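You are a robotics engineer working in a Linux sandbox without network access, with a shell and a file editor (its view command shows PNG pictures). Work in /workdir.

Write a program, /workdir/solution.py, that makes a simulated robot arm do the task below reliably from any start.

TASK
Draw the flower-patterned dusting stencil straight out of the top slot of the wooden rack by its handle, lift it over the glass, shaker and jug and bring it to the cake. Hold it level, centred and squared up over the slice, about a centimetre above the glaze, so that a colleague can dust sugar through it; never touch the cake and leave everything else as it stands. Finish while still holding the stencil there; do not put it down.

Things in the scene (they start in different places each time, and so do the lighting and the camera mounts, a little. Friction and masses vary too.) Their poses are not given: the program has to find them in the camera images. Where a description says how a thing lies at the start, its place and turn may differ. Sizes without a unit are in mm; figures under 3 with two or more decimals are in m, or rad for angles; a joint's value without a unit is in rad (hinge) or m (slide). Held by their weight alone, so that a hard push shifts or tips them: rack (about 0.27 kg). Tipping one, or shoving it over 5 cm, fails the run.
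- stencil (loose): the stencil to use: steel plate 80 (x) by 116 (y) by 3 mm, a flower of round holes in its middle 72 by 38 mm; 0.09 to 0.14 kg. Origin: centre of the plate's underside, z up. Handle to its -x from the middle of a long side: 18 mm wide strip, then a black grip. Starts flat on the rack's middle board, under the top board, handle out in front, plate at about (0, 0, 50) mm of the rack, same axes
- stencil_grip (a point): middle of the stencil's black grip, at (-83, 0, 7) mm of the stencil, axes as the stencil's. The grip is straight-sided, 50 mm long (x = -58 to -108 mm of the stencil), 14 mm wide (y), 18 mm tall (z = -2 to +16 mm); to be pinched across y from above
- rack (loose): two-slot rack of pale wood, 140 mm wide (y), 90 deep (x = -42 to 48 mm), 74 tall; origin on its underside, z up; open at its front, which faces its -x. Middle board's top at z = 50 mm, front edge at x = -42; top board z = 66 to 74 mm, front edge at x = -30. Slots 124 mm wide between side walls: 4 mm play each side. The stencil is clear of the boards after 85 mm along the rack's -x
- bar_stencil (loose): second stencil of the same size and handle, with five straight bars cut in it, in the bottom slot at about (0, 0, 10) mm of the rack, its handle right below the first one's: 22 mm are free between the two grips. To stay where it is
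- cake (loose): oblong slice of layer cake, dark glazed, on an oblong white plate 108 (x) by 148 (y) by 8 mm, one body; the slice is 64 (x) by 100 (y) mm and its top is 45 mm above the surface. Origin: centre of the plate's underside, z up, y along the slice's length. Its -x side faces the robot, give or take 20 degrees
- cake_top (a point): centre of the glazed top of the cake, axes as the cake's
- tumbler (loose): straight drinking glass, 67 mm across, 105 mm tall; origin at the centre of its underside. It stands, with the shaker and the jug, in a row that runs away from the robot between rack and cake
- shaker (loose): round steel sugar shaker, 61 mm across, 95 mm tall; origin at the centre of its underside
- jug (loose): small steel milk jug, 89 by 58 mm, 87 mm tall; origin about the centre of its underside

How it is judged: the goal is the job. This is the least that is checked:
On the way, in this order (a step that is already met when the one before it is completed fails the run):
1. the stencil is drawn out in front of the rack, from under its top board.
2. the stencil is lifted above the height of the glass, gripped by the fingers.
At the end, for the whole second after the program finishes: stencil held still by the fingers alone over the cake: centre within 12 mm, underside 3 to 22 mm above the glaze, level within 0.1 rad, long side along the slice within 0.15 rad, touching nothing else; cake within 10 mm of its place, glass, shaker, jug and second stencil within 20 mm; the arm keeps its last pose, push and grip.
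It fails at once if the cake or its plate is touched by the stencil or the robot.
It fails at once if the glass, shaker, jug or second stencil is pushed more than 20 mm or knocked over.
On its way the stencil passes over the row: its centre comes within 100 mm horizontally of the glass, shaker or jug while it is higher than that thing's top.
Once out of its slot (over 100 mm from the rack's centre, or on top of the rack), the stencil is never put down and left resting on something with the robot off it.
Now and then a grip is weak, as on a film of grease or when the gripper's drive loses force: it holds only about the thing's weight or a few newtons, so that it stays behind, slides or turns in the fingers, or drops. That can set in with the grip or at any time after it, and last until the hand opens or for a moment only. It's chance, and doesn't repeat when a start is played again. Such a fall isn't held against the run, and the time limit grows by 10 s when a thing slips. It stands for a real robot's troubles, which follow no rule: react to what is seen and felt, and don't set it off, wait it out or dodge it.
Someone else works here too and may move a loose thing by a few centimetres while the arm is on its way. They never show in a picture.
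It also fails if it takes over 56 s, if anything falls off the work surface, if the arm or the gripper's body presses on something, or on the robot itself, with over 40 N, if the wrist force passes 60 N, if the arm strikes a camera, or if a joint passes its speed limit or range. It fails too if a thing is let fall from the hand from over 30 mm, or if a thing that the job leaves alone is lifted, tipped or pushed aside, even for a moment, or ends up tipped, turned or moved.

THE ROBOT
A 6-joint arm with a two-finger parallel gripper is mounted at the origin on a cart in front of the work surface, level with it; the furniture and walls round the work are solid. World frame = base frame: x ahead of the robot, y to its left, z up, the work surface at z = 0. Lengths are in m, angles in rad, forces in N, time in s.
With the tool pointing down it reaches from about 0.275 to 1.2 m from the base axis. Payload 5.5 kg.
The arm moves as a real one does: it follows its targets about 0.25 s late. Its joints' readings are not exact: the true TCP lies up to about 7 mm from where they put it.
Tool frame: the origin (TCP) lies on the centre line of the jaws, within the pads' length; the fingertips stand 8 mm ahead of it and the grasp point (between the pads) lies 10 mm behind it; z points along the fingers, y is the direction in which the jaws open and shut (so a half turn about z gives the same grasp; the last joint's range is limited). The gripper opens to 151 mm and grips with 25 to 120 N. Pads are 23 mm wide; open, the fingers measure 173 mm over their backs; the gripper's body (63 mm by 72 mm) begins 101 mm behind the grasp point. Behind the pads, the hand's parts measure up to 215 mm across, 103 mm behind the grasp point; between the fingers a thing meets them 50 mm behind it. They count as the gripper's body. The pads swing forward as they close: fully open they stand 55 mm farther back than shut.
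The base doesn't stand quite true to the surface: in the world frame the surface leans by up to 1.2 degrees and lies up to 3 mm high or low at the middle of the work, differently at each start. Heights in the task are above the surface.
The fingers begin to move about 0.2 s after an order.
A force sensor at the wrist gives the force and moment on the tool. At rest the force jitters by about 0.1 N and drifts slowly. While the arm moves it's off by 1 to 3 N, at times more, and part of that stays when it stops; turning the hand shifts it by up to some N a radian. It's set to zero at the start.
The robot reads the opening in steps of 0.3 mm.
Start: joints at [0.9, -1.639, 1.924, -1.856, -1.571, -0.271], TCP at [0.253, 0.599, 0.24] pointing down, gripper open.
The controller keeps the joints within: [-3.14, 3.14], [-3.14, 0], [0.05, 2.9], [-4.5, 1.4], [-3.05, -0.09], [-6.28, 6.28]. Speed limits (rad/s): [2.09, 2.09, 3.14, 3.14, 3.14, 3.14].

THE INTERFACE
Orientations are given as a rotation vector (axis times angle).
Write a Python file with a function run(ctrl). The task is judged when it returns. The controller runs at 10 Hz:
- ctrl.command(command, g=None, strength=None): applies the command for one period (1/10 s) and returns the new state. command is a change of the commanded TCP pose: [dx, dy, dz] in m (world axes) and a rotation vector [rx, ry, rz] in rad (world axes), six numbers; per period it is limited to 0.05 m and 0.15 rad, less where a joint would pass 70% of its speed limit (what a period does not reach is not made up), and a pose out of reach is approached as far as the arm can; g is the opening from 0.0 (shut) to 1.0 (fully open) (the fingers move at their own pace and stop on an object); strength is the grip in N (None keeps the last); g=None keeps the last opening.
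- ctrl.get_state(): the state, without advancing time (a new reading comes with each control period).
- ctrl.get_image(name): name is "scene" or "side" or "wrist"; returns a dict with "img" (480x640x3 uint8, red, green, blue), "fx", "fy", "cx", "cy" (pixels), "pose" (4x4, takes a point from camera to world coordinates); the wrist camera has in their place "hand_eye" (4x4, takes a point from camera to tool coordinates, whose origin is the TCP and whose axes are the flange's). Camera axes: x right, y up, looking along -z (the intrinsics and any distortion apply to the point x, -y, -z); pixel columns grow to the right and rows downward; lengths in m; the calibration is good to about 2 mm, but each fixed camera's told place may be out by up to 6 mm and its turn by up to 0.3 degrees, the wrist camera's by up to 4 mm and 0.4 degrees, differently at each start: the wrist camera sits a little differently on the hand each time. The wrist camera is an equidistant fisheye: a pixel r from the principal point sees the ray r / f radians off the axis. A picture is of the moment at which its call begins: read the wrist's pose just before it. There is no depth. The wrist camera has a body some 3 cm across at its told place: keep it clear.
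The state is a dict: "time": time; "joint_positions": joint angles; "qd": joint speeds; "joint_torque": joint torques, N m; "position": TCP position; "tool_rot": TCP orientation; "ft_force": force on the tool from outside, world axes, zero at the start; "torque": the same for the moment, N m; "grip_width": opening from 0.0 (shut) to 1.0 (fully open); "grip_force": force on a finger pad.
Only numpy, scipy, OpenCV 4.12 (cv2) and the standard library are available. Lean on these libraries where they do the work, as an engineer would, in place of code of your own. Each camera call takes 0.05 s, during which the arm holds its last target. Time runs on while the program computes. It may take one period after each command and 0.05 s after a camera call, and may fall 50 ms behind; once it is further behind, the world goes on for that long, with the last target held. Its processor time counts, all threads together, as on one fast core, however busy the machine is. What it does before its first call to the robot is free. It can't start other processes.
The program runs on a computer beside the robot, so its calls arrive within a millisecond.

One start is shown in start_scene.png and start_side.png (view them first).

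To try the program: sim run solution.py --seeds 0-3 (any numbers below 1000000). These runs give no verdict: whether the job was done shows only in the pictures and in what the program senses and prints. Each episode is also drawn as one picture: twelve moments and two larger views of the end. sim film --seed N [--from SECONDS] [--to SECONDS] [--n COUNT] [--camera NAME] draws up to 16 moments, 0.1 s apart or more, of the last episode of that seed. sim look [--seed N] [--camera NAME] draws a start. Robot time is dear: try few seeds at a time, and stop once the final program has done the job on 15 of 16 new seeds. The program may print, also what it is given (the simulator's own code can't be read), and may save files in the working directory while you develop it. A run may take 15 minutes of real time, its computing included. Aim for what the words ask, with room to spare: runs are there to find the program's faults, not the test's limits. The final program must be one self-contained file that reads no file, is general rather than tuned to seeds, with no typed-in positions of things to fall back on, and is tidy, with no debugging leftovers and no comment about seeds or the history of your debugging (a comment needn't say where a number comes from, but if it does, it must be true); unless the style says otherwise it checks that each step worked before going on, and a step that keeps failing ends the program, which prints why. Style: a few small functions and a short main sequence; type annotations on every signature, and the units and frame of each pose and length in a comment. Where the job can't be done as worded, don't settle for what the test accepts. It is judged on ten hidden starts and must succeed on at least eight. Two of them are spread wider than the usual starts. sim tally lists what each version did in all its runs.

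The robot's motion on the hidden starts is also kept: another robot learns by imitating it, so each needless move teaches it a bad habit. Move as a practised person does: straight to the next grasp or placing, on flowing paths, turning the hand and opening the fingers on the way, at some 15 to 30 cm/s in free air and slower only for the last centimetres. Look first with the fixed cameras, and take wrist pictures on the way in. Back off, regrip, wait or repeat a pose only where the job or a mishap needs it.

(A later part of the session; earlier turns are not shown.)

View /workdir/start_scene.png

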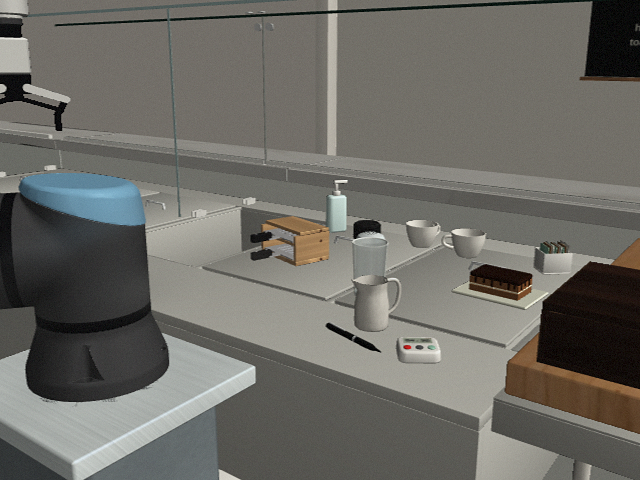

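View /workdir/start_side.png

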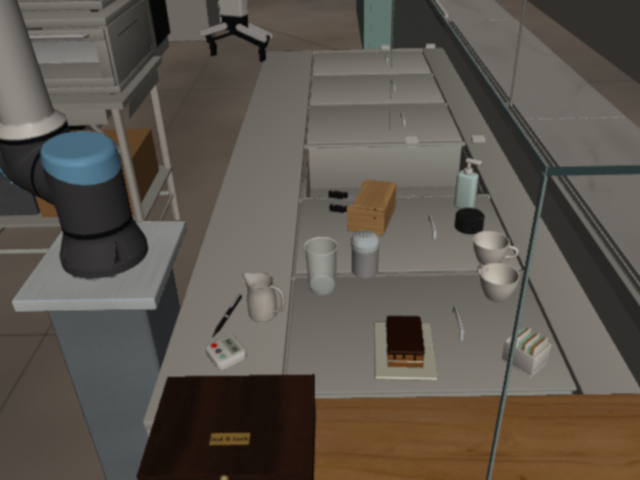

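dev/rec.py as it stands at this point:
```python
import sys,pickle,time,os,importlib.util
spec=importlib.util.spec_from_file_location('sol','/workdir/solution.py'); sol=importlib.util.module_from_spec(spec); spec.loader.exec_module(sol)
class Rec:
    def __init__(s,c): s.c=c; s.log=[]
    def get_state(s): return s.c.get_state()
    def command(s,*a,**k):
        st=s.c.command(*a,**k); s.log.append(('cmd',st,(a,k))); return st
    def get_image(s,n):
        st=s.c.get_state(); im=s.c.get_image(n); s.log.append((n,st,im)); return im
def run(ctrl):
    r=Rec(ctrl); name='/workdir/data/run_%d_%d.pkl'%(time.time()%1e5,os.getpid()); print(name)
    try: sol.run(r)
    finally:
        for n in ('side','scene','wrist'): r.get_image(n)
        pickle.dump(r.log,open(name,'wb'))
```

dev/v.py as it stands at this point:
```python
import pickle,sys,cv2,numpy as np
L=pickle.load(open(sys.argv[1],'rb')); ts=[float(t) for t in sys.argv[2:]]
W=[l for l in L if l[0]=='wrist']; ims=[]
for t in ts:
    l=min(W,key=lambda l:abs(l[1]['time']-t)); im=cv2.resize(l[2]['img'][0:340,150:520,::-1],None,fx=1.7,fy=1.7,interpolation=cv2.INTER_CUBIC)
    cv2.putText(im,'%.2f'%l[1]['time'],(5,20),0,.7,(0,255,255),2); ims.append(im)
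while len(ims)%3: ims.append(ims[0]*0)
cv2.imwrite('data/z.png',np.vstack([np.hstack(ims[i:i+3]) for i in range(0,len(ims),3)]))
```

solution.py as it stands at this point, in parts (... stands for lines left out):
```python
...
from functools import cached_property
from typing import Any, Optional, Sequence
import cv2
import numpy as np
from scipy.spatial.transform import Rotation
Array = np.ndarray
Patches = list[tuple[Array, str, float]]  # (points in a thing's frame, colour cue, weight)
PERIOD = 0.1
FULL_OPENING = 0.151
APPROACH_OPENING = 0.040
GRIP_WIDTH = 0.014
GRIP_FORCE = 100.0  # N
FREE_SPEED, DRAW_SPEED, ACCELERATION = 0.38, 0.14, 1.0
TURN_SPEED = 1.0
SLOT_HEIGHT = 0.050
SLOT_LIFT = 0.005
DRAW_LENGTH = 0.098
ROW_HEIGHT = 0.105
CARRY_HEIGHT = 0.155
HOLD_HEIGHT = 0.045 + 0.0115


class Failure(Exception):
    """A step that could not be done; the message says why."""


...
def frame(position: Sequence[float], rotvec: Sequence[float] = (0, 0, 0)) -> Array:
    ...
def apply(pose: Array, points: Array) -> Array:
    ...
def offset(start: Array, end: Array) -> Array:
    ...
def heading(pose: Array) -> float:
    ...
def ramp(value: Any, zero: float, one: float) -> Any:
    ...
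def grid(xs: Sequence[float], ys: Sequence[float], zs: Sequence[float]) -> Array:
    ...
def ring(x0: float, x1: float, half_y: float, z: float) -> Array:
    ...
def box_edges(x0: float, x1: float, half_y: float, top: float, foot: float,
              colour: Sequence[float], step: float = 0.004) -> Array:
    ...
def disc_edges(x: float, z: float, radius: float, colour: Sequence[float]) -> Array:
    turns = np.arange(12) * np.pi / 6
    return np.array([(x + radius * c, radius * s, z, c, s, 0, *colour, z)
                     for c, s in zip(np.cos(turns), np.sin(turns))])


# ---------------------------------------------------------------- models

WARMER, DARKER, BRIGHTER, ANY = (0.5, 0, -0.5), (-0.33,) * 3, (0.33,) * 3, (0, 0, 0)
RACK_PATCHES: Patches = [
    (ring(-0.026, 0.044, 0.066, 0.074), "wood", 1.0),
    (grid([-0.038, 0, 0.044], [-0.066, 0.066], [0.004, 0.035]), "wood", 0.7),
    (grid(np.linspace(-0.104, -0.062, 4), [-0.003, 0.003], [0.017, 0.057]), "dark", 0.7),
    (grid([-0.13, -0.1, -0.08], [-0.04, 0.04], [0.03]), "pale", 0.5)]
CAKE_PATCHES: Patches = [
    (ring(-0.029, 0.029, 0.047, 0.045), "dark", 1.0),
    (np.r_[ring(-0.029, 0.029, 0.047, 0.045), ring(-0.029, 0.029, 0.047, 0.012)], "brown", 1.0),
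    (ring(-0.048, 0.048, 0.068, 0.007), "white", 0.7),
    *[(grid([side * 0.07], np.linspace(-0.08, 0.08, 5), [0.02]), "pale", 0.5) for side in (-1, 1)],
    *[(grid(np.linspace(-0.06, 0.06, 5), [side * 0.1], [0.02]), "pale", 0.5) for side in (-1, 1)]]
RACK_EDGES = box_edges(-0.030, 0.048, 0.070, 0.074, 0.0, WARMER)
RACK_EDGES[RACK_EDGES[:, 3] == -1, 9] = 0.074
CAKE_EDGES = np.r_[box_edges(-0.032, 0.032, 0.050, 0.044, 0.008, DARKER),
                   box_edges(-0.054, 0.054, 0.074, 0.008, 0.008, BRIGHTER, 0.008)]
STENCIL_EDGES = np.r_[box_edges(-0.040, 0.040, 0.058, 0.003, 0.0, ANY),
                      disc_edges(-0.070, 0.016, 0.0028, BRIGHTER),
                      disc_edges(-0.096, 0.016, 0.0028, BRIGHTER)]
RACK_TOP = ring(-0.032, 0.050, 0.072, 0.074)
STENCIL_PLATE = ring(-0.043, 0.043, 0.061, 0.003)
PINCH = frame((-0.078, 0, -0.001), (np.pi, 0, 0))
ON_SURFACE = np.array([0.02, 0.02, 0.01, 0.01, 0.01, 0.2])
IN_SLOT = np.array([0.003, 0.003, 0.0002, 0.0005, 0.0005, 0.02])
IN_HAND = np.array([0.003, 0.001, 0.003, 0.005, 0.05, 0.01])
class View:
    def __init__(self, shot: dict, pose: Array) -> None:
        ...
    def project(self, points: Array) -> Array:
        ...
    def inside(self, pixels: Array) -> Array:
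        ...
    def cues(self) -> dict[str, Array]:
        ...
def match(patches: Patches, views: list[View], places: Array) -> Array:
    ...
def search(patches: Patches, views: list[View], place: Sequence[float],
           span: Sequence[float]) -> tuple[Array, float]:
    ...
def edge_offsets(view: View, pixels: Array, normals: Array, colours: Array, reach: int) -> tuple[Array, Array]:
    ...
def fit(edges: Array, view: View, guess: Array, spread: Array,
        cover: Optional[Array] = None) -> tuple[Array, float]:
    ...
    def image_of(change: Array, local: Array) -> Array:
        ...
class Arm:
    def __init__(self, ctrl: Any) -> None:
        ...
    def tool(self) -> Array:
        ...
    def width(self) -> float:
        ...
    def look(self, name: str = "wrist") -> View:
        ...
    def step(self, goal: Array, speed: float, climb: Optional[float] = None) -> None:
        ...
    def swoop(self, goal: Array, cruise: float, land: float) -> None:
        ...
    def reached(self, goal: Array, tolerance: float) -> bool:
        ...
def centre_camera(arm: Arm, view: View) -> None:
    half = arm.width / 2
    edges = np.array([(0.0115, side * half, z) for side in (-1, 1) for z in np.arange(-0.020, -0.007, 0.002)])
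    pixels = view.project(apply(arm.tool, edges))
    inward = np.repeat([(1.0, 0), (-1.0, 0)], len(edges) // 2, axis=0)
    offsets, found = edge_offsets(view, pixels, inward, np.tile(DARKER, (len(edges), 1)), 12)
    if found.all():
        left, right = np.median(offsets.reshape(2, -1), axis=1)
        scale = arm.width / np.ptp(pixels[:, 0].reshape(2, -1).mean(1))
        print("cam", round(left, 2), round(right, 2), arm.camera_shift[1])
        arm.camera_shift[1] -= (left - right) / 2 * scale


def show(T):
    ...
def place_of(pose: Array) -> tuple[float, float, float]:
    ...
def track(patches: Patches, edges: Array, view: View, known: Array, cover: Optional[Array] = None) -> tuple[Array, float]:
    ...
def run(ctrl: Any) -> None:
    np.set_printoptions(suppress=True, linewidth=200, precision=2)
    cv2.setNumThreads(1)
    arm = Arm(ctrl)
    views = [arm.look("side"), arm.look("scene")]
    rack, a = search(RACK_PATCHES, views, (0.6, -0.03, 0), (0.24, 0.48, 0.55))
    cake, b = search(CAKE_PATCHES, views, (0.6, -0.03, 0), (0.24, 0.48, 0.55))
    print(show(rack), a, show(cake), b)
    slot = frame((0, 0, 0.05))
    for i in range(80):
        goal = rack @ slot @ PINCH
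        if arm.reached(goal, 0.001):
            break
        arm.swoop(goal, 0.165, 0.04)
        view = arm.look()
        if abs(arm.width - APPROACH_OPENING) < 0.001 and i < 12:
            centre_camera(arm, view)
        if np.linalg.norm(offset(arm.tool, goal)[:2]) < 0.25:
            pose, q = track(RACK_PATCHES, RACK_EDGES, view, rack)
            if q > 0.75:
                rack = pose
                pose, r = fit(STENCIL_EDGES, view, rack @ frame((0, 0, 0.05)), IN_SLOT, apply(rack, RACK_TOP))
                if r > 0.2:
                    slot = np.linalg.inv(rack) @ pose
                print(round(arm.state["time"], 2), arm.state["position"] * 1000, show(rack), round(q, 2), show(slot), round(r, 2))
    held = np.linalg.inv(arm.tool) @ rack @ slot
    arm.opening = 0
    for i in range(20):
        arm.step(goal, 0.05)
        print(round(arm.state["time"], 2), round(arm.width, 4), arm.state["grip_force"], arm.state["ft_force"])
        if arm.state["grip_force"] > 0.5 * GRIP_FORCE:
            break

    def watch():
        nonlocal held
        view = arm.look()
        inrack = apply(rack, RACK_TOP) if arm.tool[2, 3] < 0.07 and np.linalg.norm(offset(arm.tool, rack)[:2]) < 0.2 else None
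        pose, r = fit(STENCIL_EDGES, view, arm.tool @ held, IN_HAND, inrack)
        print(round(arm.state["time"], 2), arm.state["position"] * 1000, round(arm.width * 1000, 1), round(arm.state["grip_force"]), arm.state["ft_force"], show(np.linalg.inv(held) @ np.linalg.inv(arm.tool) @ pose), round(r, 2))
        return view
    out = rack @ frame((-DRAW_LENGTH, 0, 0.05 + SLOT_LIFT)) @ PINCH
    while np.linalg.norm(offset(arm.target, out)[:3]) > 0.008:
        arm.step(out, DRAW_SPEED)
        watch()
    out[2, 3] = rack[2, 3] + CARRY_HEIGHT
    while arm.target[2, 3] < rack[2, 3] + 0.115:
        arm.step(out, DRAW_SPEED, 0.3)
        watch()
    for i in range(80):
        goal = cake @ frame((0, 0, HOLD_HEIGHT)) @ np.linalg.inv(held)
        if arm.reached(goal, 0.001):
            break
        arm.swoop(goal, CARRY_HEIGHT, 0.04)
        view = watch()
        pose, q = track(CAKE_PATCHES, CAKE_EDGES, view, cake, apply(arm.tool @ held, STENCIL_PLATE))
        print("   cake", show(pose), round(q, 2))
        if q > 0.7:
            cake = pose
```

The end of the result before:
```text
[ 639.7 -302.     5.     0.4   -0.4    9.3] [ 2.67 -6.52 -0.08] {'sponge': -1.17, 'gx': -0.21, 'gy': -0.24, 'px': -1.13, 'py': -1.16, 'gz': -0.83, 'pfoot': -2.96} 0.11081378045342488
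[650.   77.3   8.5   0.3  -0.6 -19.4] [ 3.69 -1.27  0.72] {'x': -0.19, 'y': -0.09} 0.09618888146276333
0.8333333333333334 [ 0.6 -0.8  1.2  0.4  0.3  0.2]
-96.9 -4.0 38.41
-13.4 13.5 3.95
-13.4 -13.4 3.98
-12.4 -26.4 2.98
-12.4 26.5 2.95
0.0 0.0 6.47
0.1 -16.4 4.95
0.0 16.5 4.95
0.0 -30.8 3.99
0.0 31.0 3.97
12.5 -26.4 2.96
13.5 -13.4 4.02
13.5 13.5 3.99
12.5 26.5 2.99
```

```bash
cd /workdir; python3 - <<'E'
s=open('solution.py').read()
s=s.replace('''box_edges(-0.032, 0.032, 0.050, 0.044, 0.008, DARKER)''','''box_edges(-0.0318, 0.0318, 0.0498, 0.0432, 0.0095, DARKER)''')
s=s.replace('''box_edges(-0.054, 0.054, 0.074, 0.008, 0.008, BRIGHTER, 0.008)''','''box_edges(-0.0529, 0.0529, 0.0729, 0.008, 0.005, BRIGHTER, 0.008)''')
s=s.replace('''        print(round(arm.state["time"], 2), round(arm.width, 4), arm.state["grip_force"], arm.state["ft_force"])\n''','')
s=s.replace('''        print("cam", round(left, 2), round(right, 2), arm.camera_shift[1])\n''','')
s=s.replace('''                print(round(arm.state["time"], 2), arm.state["position"] * 1000, show(rack)''','''                if i % 4 == 0: print(round(arm.state["time"], 2), arm.state["position"] * 1000, show(rack)''')
s=s.replace('''        print(round(arm.state["time"], 2), arm.state["position"] * 1000, round(arm.width''','''        n[0] += 1
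        if n[0] % 5 == 0: print(round(arm.state["time"], 2), arm.state["position"] * 1000, round(arm.width''')
s=s.replace('''    def watch():''','''    n = [0]
    def watch():''')
s=s.replace('''        print("   cake", show(pose), round(q, 2))
        if q > 0.7:
''','''        if q > 0.6:
            if i % 2: print("   cake", show(pose), round(q, 2))
''')
s=s.replace("HOLD_HEIGHT = 0.045 + 0.0115","HOLD_HEIGHT = 0.045 + 0.0105")
open('solution.py','w').write(s)
E
sim run dev/rec.py --seeds 1-6
```

```text
seed 1: stopped at 12.16 s: the program stopped with an error, or used up its computing time (12.16 s, 0.11 s of it while the program computed)
  peaks (forces smoothed over 0.04 s; joint_speed as a share of its limit): {'wrist_N': 7.65, 'joint_speed': 0.33}
  printed:
    Traceback (most recent call last):
      File "/workdir/dev/rec.py", line 15, in run
        pickle.dump(r.log,open(name,'wb'))
        ~~~~~~~~~~~^^^^^^^^^^^^^^^^^^^^^^^
    OSError: [Errno 27] File too large
    /workdir/data/run_21805_1649.pkl
    [ 636.7 -231.7    0.     0.     0.    18.3] 0.7461559176445007 [641.7 173.3   0.    0.    0.   -9.2] 0.6408982276916504
    3.31 [486.01 -39.73 183.21] [ 638.1 -236.     0.8    0.2    0.1   18. ] 0.97 [ 0.  0. 50.  0.  0.  0.] 0.07
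    3.91 [ 531.46 -167.7   169.04] [ 637.3 -234.2    1.4    0.2    0.1   18. ] 0.97 [ 0.  0. 50.  0.  0.  0.] 0.04
    4.51 [ 556.77 -243.13  145.86] [ 637.1 -233.9    1.9   -0.1    0.1   17.9] 0.95 [-3.8  0.9 50.  -0.   0.  -0.3] 0.35
    5.11 [ 559.1  -257.51   76.37] [ 637.3 -234.1    2.1   -0.1    0.2   17.9] 0.96 [-4.   1.6 50.   0.   0.   0.1] 0.26
    5.71 [ 558.81 -257.77   52.58] [ 637.2 -233.9    2.1    0.     0.3   17.9] 0.95 [-4.1  0.4 50.  -0.   0.  -0.7] 0.24
    7.01 [ 519.29 -271.33   56.82] 8.4 103 [-0.24  0.15 -1.36] [ 0.5 -0.1  1.8  0.   0.5  0.2] 0.54
    7.76 [ 472.06 -287.23   76.28] 8.4 103 [-0.08 -1.42 -0.22] [ 0.5 -0.   1.9  0.   0.5  0.2] 0.87
    8.51 [ 479.32 -245.61  168.26] 8.4 103 [-0.27 -1.36 -1.22] [ 0.5 -0.1  2.  -0.   0.5  0.3] 0.84
       cake [644.3 187.5   2.   -0.2   0.3 -23.1] 0.63
       cake [644.3 190.9  -1.5  -0.    0.2 -23.2] 0.89
    9.26 [515.37 -68.54 178.05] 8.4 103 [ 0.02  0.07 -0.63] [ 0.5 -0.1  2.  -0.   0.3  0.2] 0.83
       cake [644.3 190.4  -0.4  -0.    0.3 -23.3] 0.92
       cake [644.5 189.7   1.   -0.2   0.2 -23.1] 0.85
    10.01 [550.53 107.16 160.85] 8.4 103 [ 0.01  0.44 -0.85] [ 0.5 -0.1  1.9 -0.   0.5  0.2] 0.84
    10.76 [570.3  207.22 136.13] 8.4 103 [-0.9   1.3  -1.33] [ 0.5 -0.1  1.9 -0.   0.4  0.2] 0.78
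    11.51 [572.22 219.44  66.9 ] 8.4 103 [ 0.11 -0.37 -1.84] [ 0.2  0.2  3.1  0.1 -0.7  0.3] 0.82
seed 2: ran (11.67 s, 0.12 s of it while the program computed)
  peaks (forces smoothed over 0.04 s; joint_speed as a share of its limit): {'wrist_N': 8.4, 'joint_speed': 0.23}
  printed:
    /workdir/data/run_21805_1654.pkl
    [660.  115.    0.    0.    0.  -13.8] 0.6118860840797424 [ 625.  -268.3    0.     0.     0.   -18.3] 0.7220024466514587
    2.12 [472.1  293.39 179.49] [657.7  97.2   3.9  -0.   -0.6 -16.7] 0.9 [-0.7 -1.8 50.  -0.   0.  -1.1] 0.31
    2.72 [540.64 186.6  167.12] [657.2 100.8   4.6   0.1  -0.  -16.8] 0.89 [-0.8 -0.5 50.   0.   0.  -0.2] 0.4
    3.32 [577.48 131.17 145.42] [657.3 102.    4.    0.1   0.  -16.7] 0.98 [-0.6  0.1 50.   0.   0.  -0. ] 0.4
    3.92 [581.99 124.93  76.81] [657.6 102.5   4.4   0.2  -0.1 -16.7] 0.95 [-0.7  0.1 50.  -0.   0.  -0. ] 0.35
    4.52 [582.15 125.19  54.43] [657.7 102.7   4.7   0.3  -0.1 -16.7] 0.95 [-0.7  0.2 50.   0.   0.   0.1] 0.32
    5.67 [541.95 137.41  58.37] 8.4 103 [ 0.6  -0.7  -1.86] [-0.2 -0.5  1.3  0.  -0.2  0.2] 0.28
    6.42 [491.78 152.42  77.8 ] 8.4 103 [-0.55 -0.2  -2.23] [ 0.7 -0.9  3.3 -0.  -0.4 -0.1] 0.44
    7.17 [496.6  110.33 165.94] 8.4 103 [0.59 1.46 0.1 ] [ 0.3 -0.6  2.4  0.  -0.3 -0. ] 0.59
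       cake [ 624.  -269.6   -0.9    0.1   -0.2  -22.4] 0.65
       cake [ 623.9 -269.9   -2.8    0.1   -0.3  -22.1] 0.71
    7.92 [524.86 -66.35 167.34] 8.4 103 [-0.67 -0.6  -0.76] [ 0.3 -0.7  2.3  0.  -0.2 -0. ] 0.43
       cake [ 624.3 -268.5   -2.7    0.1   -0.4  -22.1] 0.73
    8.67 [ 545.68 -200.57  155.09] 8.4 103 [ 0.49  0.26 -0.59] [ 0.2 -0.6  2.2  0.  -0.2 -0. ] 0.47
    9.42 [ 551.35 -236.51   85.26] 8.4 103 [-0.6  -0.04 -0.85] [ 0.5 -1.   2.9  0.1 -0.3 -0.4] 0.46
    10.17 [ 551.28 -236.92   56.07] 8.4 103 [-0.02 -0.42 -1.18] [ 0.4 -0.6  1.6  0.   0.5 -0. ] 0.75
seed 3: stopped at 12.47 s: the program stopped with an error, or used up its computing time (12.47 s, 0.12 s of it while the program computed)
  peaks (forces smoothed over 0.04 s; joint_speed as a share of its limit): {'wrist_N': 7.97, 'joint_speed': 0.36}
  printed:
    Traceback (most recent call last):
      File "/workdir/dev/rec.py", line 15, in run
        pickle.dump(r.log,open(name,'wb'))
        ~~~~~~~~~~~^^^^^^^^^^^^^^^^^^^^^^^
    OSError: [Errno 27] File too large
    /workdir/data/run_21805_1655.pkl
    [ 631.7 -285.     0.     0.     0.     6.9] 0.7035192847251892 [556.7 191.7   0.    0.    0.  -43.5] 0.6503357291221619
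    3.92 [ 516.58 -180.48  171.76] [ 634.2 -290.1    2.6   -0.1   -0.2    3. ] 0.99 [-2.9 -0.6 50.   0.  -0.  -0.2] 0.26
    4.53 [ 544.91 -268.35  159.63] [ 633.9 -289.4    2.9   -0.    -0.1    3.1] 0.96 [-2.7 -0.3 50.   0.   0.  -0.1] 0.33
    5.12 [ 553.23 -293.51   89.44] [ 634.5 -289.5    3.2    0.1   -0.2    3.1] 0.96 [-2.9 -0.8 50.  -0.   0.  -0.4] 0.27
    5.72 [ 553.46 -294.3    54.76] [ 634.7 -289.6    3.2    0.1   -0.3    3.1] 0.96 [-3.1 -1.  50.  -0.   0.  -0.5] 0.28
    7.17 [ 511.37 -296.69   56.06] 7.5 109 [-0.12 -0.59 -1.97] [ 1.2 -0.4  1.9  0.  -1.1  0.1] 0.36
    7.92 [ 460.98 -299.11   75.47] 7.5 109 [-0.74 -0.36 -1.43] [ 1.3 -0.5  2.4  0.  -1.1  0. ] 0.59
    8.68 [ 462.8  -256.15  170.64] 7.5 109 [ 0.06 -1.77 -0.04] [ 1.2 -0.5  2.2  0.  -1.2 -0. ] 0.61
       cake [567.4 214.5   1.8   0.4  -0.5 -14.6] 0.93
    9.43 [476.72 -75.62 181.38] 7.5 109 [-1.67 -1.2  -0.91] [ 1.2 -0.5  2.1  0.  -1.2  0. ] 0.58
       cake [567.5 213.6   3.    0.3  -0.5 -14.6] 0.93
       cake [567.5 213.    3.3   0.1  -0.6 -14.6] 0.95
    10.18 [486.04 106.22 162.01] 7.5 109 [-1.16 -0.51 -1.63] [ 1.3 -0.5  2.   0.  -1.1  0. ] 0.56
       cake [567.4 212.2   3.4   0.3  -0.6 -14.8] 0.74
    10.93 [490.83 215.24 149.32] 7.5 109 [-0.48  0.07  0.23] [ 1.3 -0.4  2.   0.  -1.1  0.1] 0.47
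    11.68 [491.29 231.85  75.21] 7.5 109 [-0.17 -0.77 -1.48] [ 1.7 -0.6  2.9  0.  -1.1 -0. ] 0.64
seed 4: ran (11.97 s, 0.12 s of it while the program computed)
  peaks (forces smoothed over 0.04 s; joint_speed as a share of its limit): {'wrist_N': 7.71, 'joint_speed': 0.35}
  printed:
    /workdir/data/run_21805_1657.pkl
    [650.  70.   0.   0.   0. -16.] 0.6193366646766663 [ 616.7 -330.     0.     0.     0.    17.2] 0.681540310382843
    2.12 [455.83 282.1  182.46] [656.1  67.   -0.6   0.   -0.5 -16.1] 0.86 [ 0.1  2.5 50.  -0.  -0.   0.3] 0.29
    2.72 [528.91 169.68 168.44] [655.2  68.4   0.5  -0.1  -0.1 -16.7] 0.8 [-0.8  1.  50.  -0.  -0.  -0.4] 0.41
    3.32 [571.64 105.26 145.53] [655.   68.8   1.3  -0.1   0.1 -16.8] 0.96 [-2.1  1.7 50.  -0.  -0.  -0. ] 0.4
    3.92 [579.02  93.84  75.59] [655.2  68.6   1.3  -0.2   0.1 -16.8] 0.97 [-1.8  2.1 50.   0.   0.   0.3] 0.43
    4.52 [579.3   93.53  51.69] [655.3  68.6   1.3  -0.2   0.1 -16.8] 0.98 [-2.1  1.8 50.   0.   0.   0.1] 0.4
    5.82 [538.89 104.98  55.68] 12.3 34 [ 0.41 -0.42 -0.14] [ 1.9 -1.  -1.7 -0.   1.1 -0.2] 0.6
    6.57 [489.44 118.94  75.07] 8.1 108 [ 0.62  1.37 -1.86] [ 2.1 -0.9 -4.9  0.   1.8 -0.2] 0.74
    7.32 [492.96  76.46 167.25] 8.1 108 [2.11 1.51 0.97] [ 1.6 -0.9 -7.3  0.   3.7 -0.2] 0.94
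       cake [ 626.7 -338.6    2.7   -0.2   -0.    -8.5] 0.9
    8.07 [ 515.24 -102.17  174.06] 8.1 108 [-0.28 -0.39 -1.92] [ 1.6 -0.9 -7.3  0.   3.5 -0.1] 0.91
       cake [ 626.4 -338.1    3.3   -0.1   -0.    -8.4] 0.93
       cake [ 625.9 -337.     4.6   -0.5   -0.    -8.6] 0.7
    8.82 [ 539.06 -259.46  156.52] 8.1 108 [ 0.38  0.96 -1.43] [ 1.5 -0.9 -7.4  0.   3.6 -0.2] 0.95
    9.57 [ 548.62 -322.47  106.85] 8.1 108 [ 0.07 -0.17 -0.22] [ 1.6 -1.  -7.3  0.   3.4 -0.2] 0.92
    10.32 [ 548.77 -324.64   61.52] 8.1 108 [ 0.12  0.47 -1.45] [ 1.6 -0.9 -7.8  0.   4.  -0.2] 0.95
seed 5: stopped at 12.48 s: the program stopped with an error, or used up its computing time (12.48 s, 0.13 s of it while the program computed)
  peaks (forces smoothed over 0.04 s; joint_speed as a share of its limit): {'wrist_N': 6.84, 'joint_speed': 0.37}
  printed:
    Traceback (most recent call last):
      File "/workdir/dev/rec.py", line 15, in run
        pickle.dump(r.log,open(name,'wb'))
        ~~~~~~~~~~~^^^^^^^^^^^^^^^^^^^^^^^
    OSError: [Errno 27] File too large
    /workdir/data/run_21868_1691.pkl
    [ 516.7 -386.7    0.     0.     0.   -14.9] 0.6369910836219788 [638.3  80.    0.    0.    0.  -32.1] 0.6374948024749756
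    4.53 [ 434.16 -321.93  165.62] [ 525.4 -380.8   -5.3    0.1   -0.    -9. ] 0.97 [-0.  -1.4 50.  -0.   0.  -1.1] 0.31
    5.13 [ 447.93 -365.84  104.84] [ 525.8 -380.6   -5.2    0.1   -0.    -9. ] 0.98 [ 0.5  0.3 50.  -0.   0.  -0.1] 0.39
    5.73 [ 449.2  -368.05   53.09] [ 525.9 -380.4   -5.2    0.2   -0.1   -9. ] 0.95 [-0.3  2.3 50.   0.  -0.   1.3] 0.33
    7.33 [ 407.6  -361.67   48.54] 8.4 104 [-0.01 -0.13 -0.66] [ 0.4 -0.7  2.2 -0.  -0.3  0.1] 0.52
    8.08 [ 355.07 -353.58   67.99] 8.4 104 [ 0.91 -0.53 -1.87] [ 0.5 -0.8  2.4  0.  -0.4 -0.1] 0.93
    8.83 [ 371.11 -314.25  162.76] 8.4 104 [ 0.81 -0.92 -0.18] [ 0.5 -0.8  2.4 -0.  -0.4 -0.1] 0.92
       cake [646.9  81.7   3.5  -0.   -0.2 -17.7] 0.92
    9.58 [ 447.98 -150.75  178.8 ] 8.4 104 [-0.85 -1.07 -0.47] [ 0.5 -0.8  2.4  0.  -0.5 -0.1] 0.91
       cake [646.8  82.1   4.1  -0.1  -0.4 -17.8] 0.94
       cake [647.   82.8   4.3   0.   -0.2 -17.7] 0.92
    10.33 [525.18   8.55 160.06] 8.4 104 [-0.36  0.08  0.07] [ 0.5 -0.8  2.4  0.  -0.6 -0.2] 0.92
    11.08 [567.65  96.61 135.67] 8.4 104 [ 1.53  1.01 -0.08] [ 0.5 -0.8  2.3  0.  -0.5 -0.2] 0.94
    11.83 [571.81 106.35  68.22] 8.4 104 [ 0.08 -0.59 -0.98] [ 0.4 -0.9  2.1 -0.  -0.5 -0.2] 0.89
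seed 6: ran (11.96 s, 0.11 s of it while the program computed)
  peaks (forces smoothed over 0.04 s; joint_speed as a share of its limit): {'wrist_N': 8.25, 'joint_speed': 0.24}
  printed:
    /workdir/data/run_21870_1699.pkl
    [643.3 141.7   0.    0.    0.    2.3] 0.6601966023445129 [ 613.3 -328.3    0.     0.     0.    -6.9] 0.6784982681274414
    2.11 [464.79 289.12 178.02] [643.8 114.3   5.6   0.2  -0.3  -4.9] 0.96 [-3.  -1.3 50.  -0.  -0.   0.1] 0.43
    2.71 [527.66 182.83 166.61] [643.  115.9   7.1  -0.    0.2  -5.2] 0.95 [-3.1 -1.5 50.   0.   0.  -0.2] 0.36
    3.31 [560.17 129.48 130.53] [643.2 115.9   7.2   0.    0.1  -5.1] 0.96 [-3.6 -0.9 50.   0.   0.  -0.1] 0.31
    3.91 [562.15 122.54  71.48] [643.4 115.9   7.4   0.1   0.2  -5.2] 0.96 [-3.6 -0.9 50.   0.   0.  -0.1] 0.1
    4.51 [562.21 122.3   57.13] [643.4 115.8   7.4   0.    0.2  -5.2] 0.96 [-3.6 -0.9 50.   0.   0.  -0.1] 0.08
    5.66 [520.3  126.43  61.97] 7.5 105 [ 1.03  0.27 -0.3 ] [ 1.4 -0.6  2.2 -0.   0.5  0. ] 0.37
    6.41 [470.52 131.34  81.37] 7.5 105 [-0.33  0.67 -2.22] [ 1.2 -0.4  1.3  0.   1.   0.1] 0.61
    7.16 [475.65  88.63 170.12] 7.5 105 [0.2  0.67 0.1 ] [ 1.3 -0.5  1.6  0.   0.8  0.1] 0.54
       cake [ 608.8 -359.5    4.4   -0.2    0.   -11.6] 0.93
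    7.91 [502.86 -89.43 173.03] 7.5 105 [-0.71 -0.   -0.74] [ 1.2 -0.5  1.6 -0.   0.6  0.1] 0.49
       cake [ 608.5 -358.4    5.5   -0.1    0.1  -11.6] 0.95
       cake [ 608.3 -356.8    7.1   -0.3    0.   -11.8] 0.73
    8.66 [ 522.71 -257.06  157.84] 7.5 105 [-0.24 -0.58 -0.38] [ 1.1 -0.6  1.8  0.   0.2  0.1] 0.7
    9.41 [ 531.57 -335.7   119.04] 7.5 105 [ 0.97 -0.37 -1.39] [-0.1  0.2 -2.9  0.1  2.7  0.5] 0.49
    10.16 [ 531.84 -340.13   66.07] 7.5 105 [ 0.16 -0.23 -0.52] [ 1.3 -0.7  1.4 -0.   0.9 -0. ] 0.87
seed 1 drawn, picture: /workdir/pics/film_22_1.png
seed 2 drawn, picture: /workdir/pics/film_22_2.png
seed 3 drawn, picture: /workdir/pics/film_22_3.png
seed 4 drawn, picture: /workdir/pics/film_22_4.png
seed 5 drawn, picture: /workdir/pics/film_22_5.png
seed 6 drawn, picture: /workdir/pics/film_22_6.png
6 run
```

```bash
cd /workdir; rm data/run_21805_1649.pkl data/run_21805_1655.pkl data/run_21868_1691.pkl; python3 - <<'E'
import pickle,numpy as np
np.set_printoptions(suppress=True,precision=3,linewidth=200)
L=pickle.load(open('data/run_21805_1657.pkl','rb'))
for l in L:
    s=l[1]
    if l[0]=='cmd' and 4.4<s['time']<8: print(round(s['time'],2),s['position'],round(s['grip_width']*151,1),round(s['grip_force'],1),s['ft_force'],s['torque'])
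E
python3 dev/v.py data/run_21805_1657.pkl 5.5 5.8 6.1 6.4 7.3 11; cp data/z.png data/z1.png; python3 dev/v.py data/run_21870_1699.pkl 3.3 4.5 5.7 7.2 9.4 11; cp data/z.png data/z2.png;  python3 dev/v.py data/run_21805_1654.pkl 4.5 7.9 11; python3 -c "
import cv2,numpy as np
cv2.imwrite('data/z.png',np.vstack([cv2.imread('data/z2.png'),cv2.imread('data/z.png')]))"
```

View /workdir/data/z1.png

View /workdir/data/z.png

```text
4.52 [0.579 0.094 0.052] 39.9 0.0 [ 0.356  0.699 -0.066] [-0.001 -0.03  -0.004]
4.67 [0.579 0.093 0.051] 39.9 0.0 [ 0.593  0.675 -0.076] [ 0.005 -0.04  -0.002]
4.82 [0.579 0.093 0.051] 39.9 0.0 [0.602 0.509 0.292] [ 0.008 -0.039  0.003]
4.92 [0.579 0.093 0.051] 39.9 0.0 [0.705 0.828 0.196] [ 0.011 -0.034 -0.   ]
5.02 [0.579 0.093 0.051] 25.7 0.0 [0.564 0.683 0.027] [ 0.008 -0.041 -0.006]
5.12 [0.579 0.093 0.051] 10.9 69.1 [-2.104  1.001  8.04 ] [ 0.001  0.622 -0.036]
5.22 [0.58  0.093 0.051] 9.2 103.5 [2.677 0.255 2.299] [-0.174 -0.61   0.001]
5.37 [0.574 0.095 0.053] 12.0 42.4 [ 0.373  0.753 -0.277] [-0.058 -0.209 -0.01 ]
5.52 [0.564 0.098 0.054] 12.3 34.2 [ 1.318  0.669 -1.473] [-0.043 -0.121  0.001]
5.67 [0.552 0.101 0.055] 12.3 34.1 [ 1.09  -0.012 -0.392] [-0.029 -0.086  0.001]
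5.82 [0.539 0.105 0.056] 12.3 34.1 [ 0.414 -0.417 -0.142] [-0.025 -0.079  0.006]
5.97 [0.526 0.109 0.056] 12.3 34.1 [ 1.125 -0.158 -1.536] [-0.031 -0.093  0.004]
6.12 [0.512 0.113 0.056] 12.3 34.1 [ 0.381  0.271 -1.203] [-0.03  -0.071  0.002]
6.27 [0.501 0.116 0.056] 12.3 34.1 [-0.152  0.212 -1.394] [ 0.003  0.029 -0.009]
6.42 [0.493 0.118 0.061] 8.1 107.7 [ 0.619  0.227 -2.54 ] [ 0.044  0.107 -0.007]
6.57 [0.489 0.119 0.075] 8.1 107.7 [ 0.622  1.367 -1.858] [ 0.05   0.079 -0.006]
6.72 [0.488 0.119 0.094] 8.1 107.7 [ 0.474  0.991 -1.671] [ 0.038  0.026 -0.007]
6.87 [0.488 0.119 0.113] 8.1 107.7 [ 0.304  1.48  -2.395] [ 0.161  0.048 -0.007]
7.02 [0.488 0.114 0.133] 8.1 107.7 [ 1.551  1.975 -1.184] [ 0.253  0.071 -0.015]
7.17 [0.49  0.1   0.152] 8.1 107.7 [ 0.286  1.697 -1.286] [ 0.297  0.075 -0.009]
7.32 [0.493 0.076 0.167] 8.1 107.7 [2.115 1.512 0.966] [ 0.273  0.078 -0.007]
7.47 [0.497 0.045 0.177] 8.1 107.8 [0.524 2.559 0.188] [0.168 0.071 0.007]
7.62 [0.501 0.01  0.181] 8.1 107.8 [-0.028  1.575  0.757] [ 0.125  0.062 -0.004]
7.77 [ 0.506 -0.027  0.181] 8.1 107.8 [ 0.898 -0.372  0.174] [ 0.108  0.065 -0.001]
7.92 [ 0.51  -0.065  0.178] 8.1 107.8 [ 1.166  3.5   -0.682] [0.101 0.114 0.002]
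```

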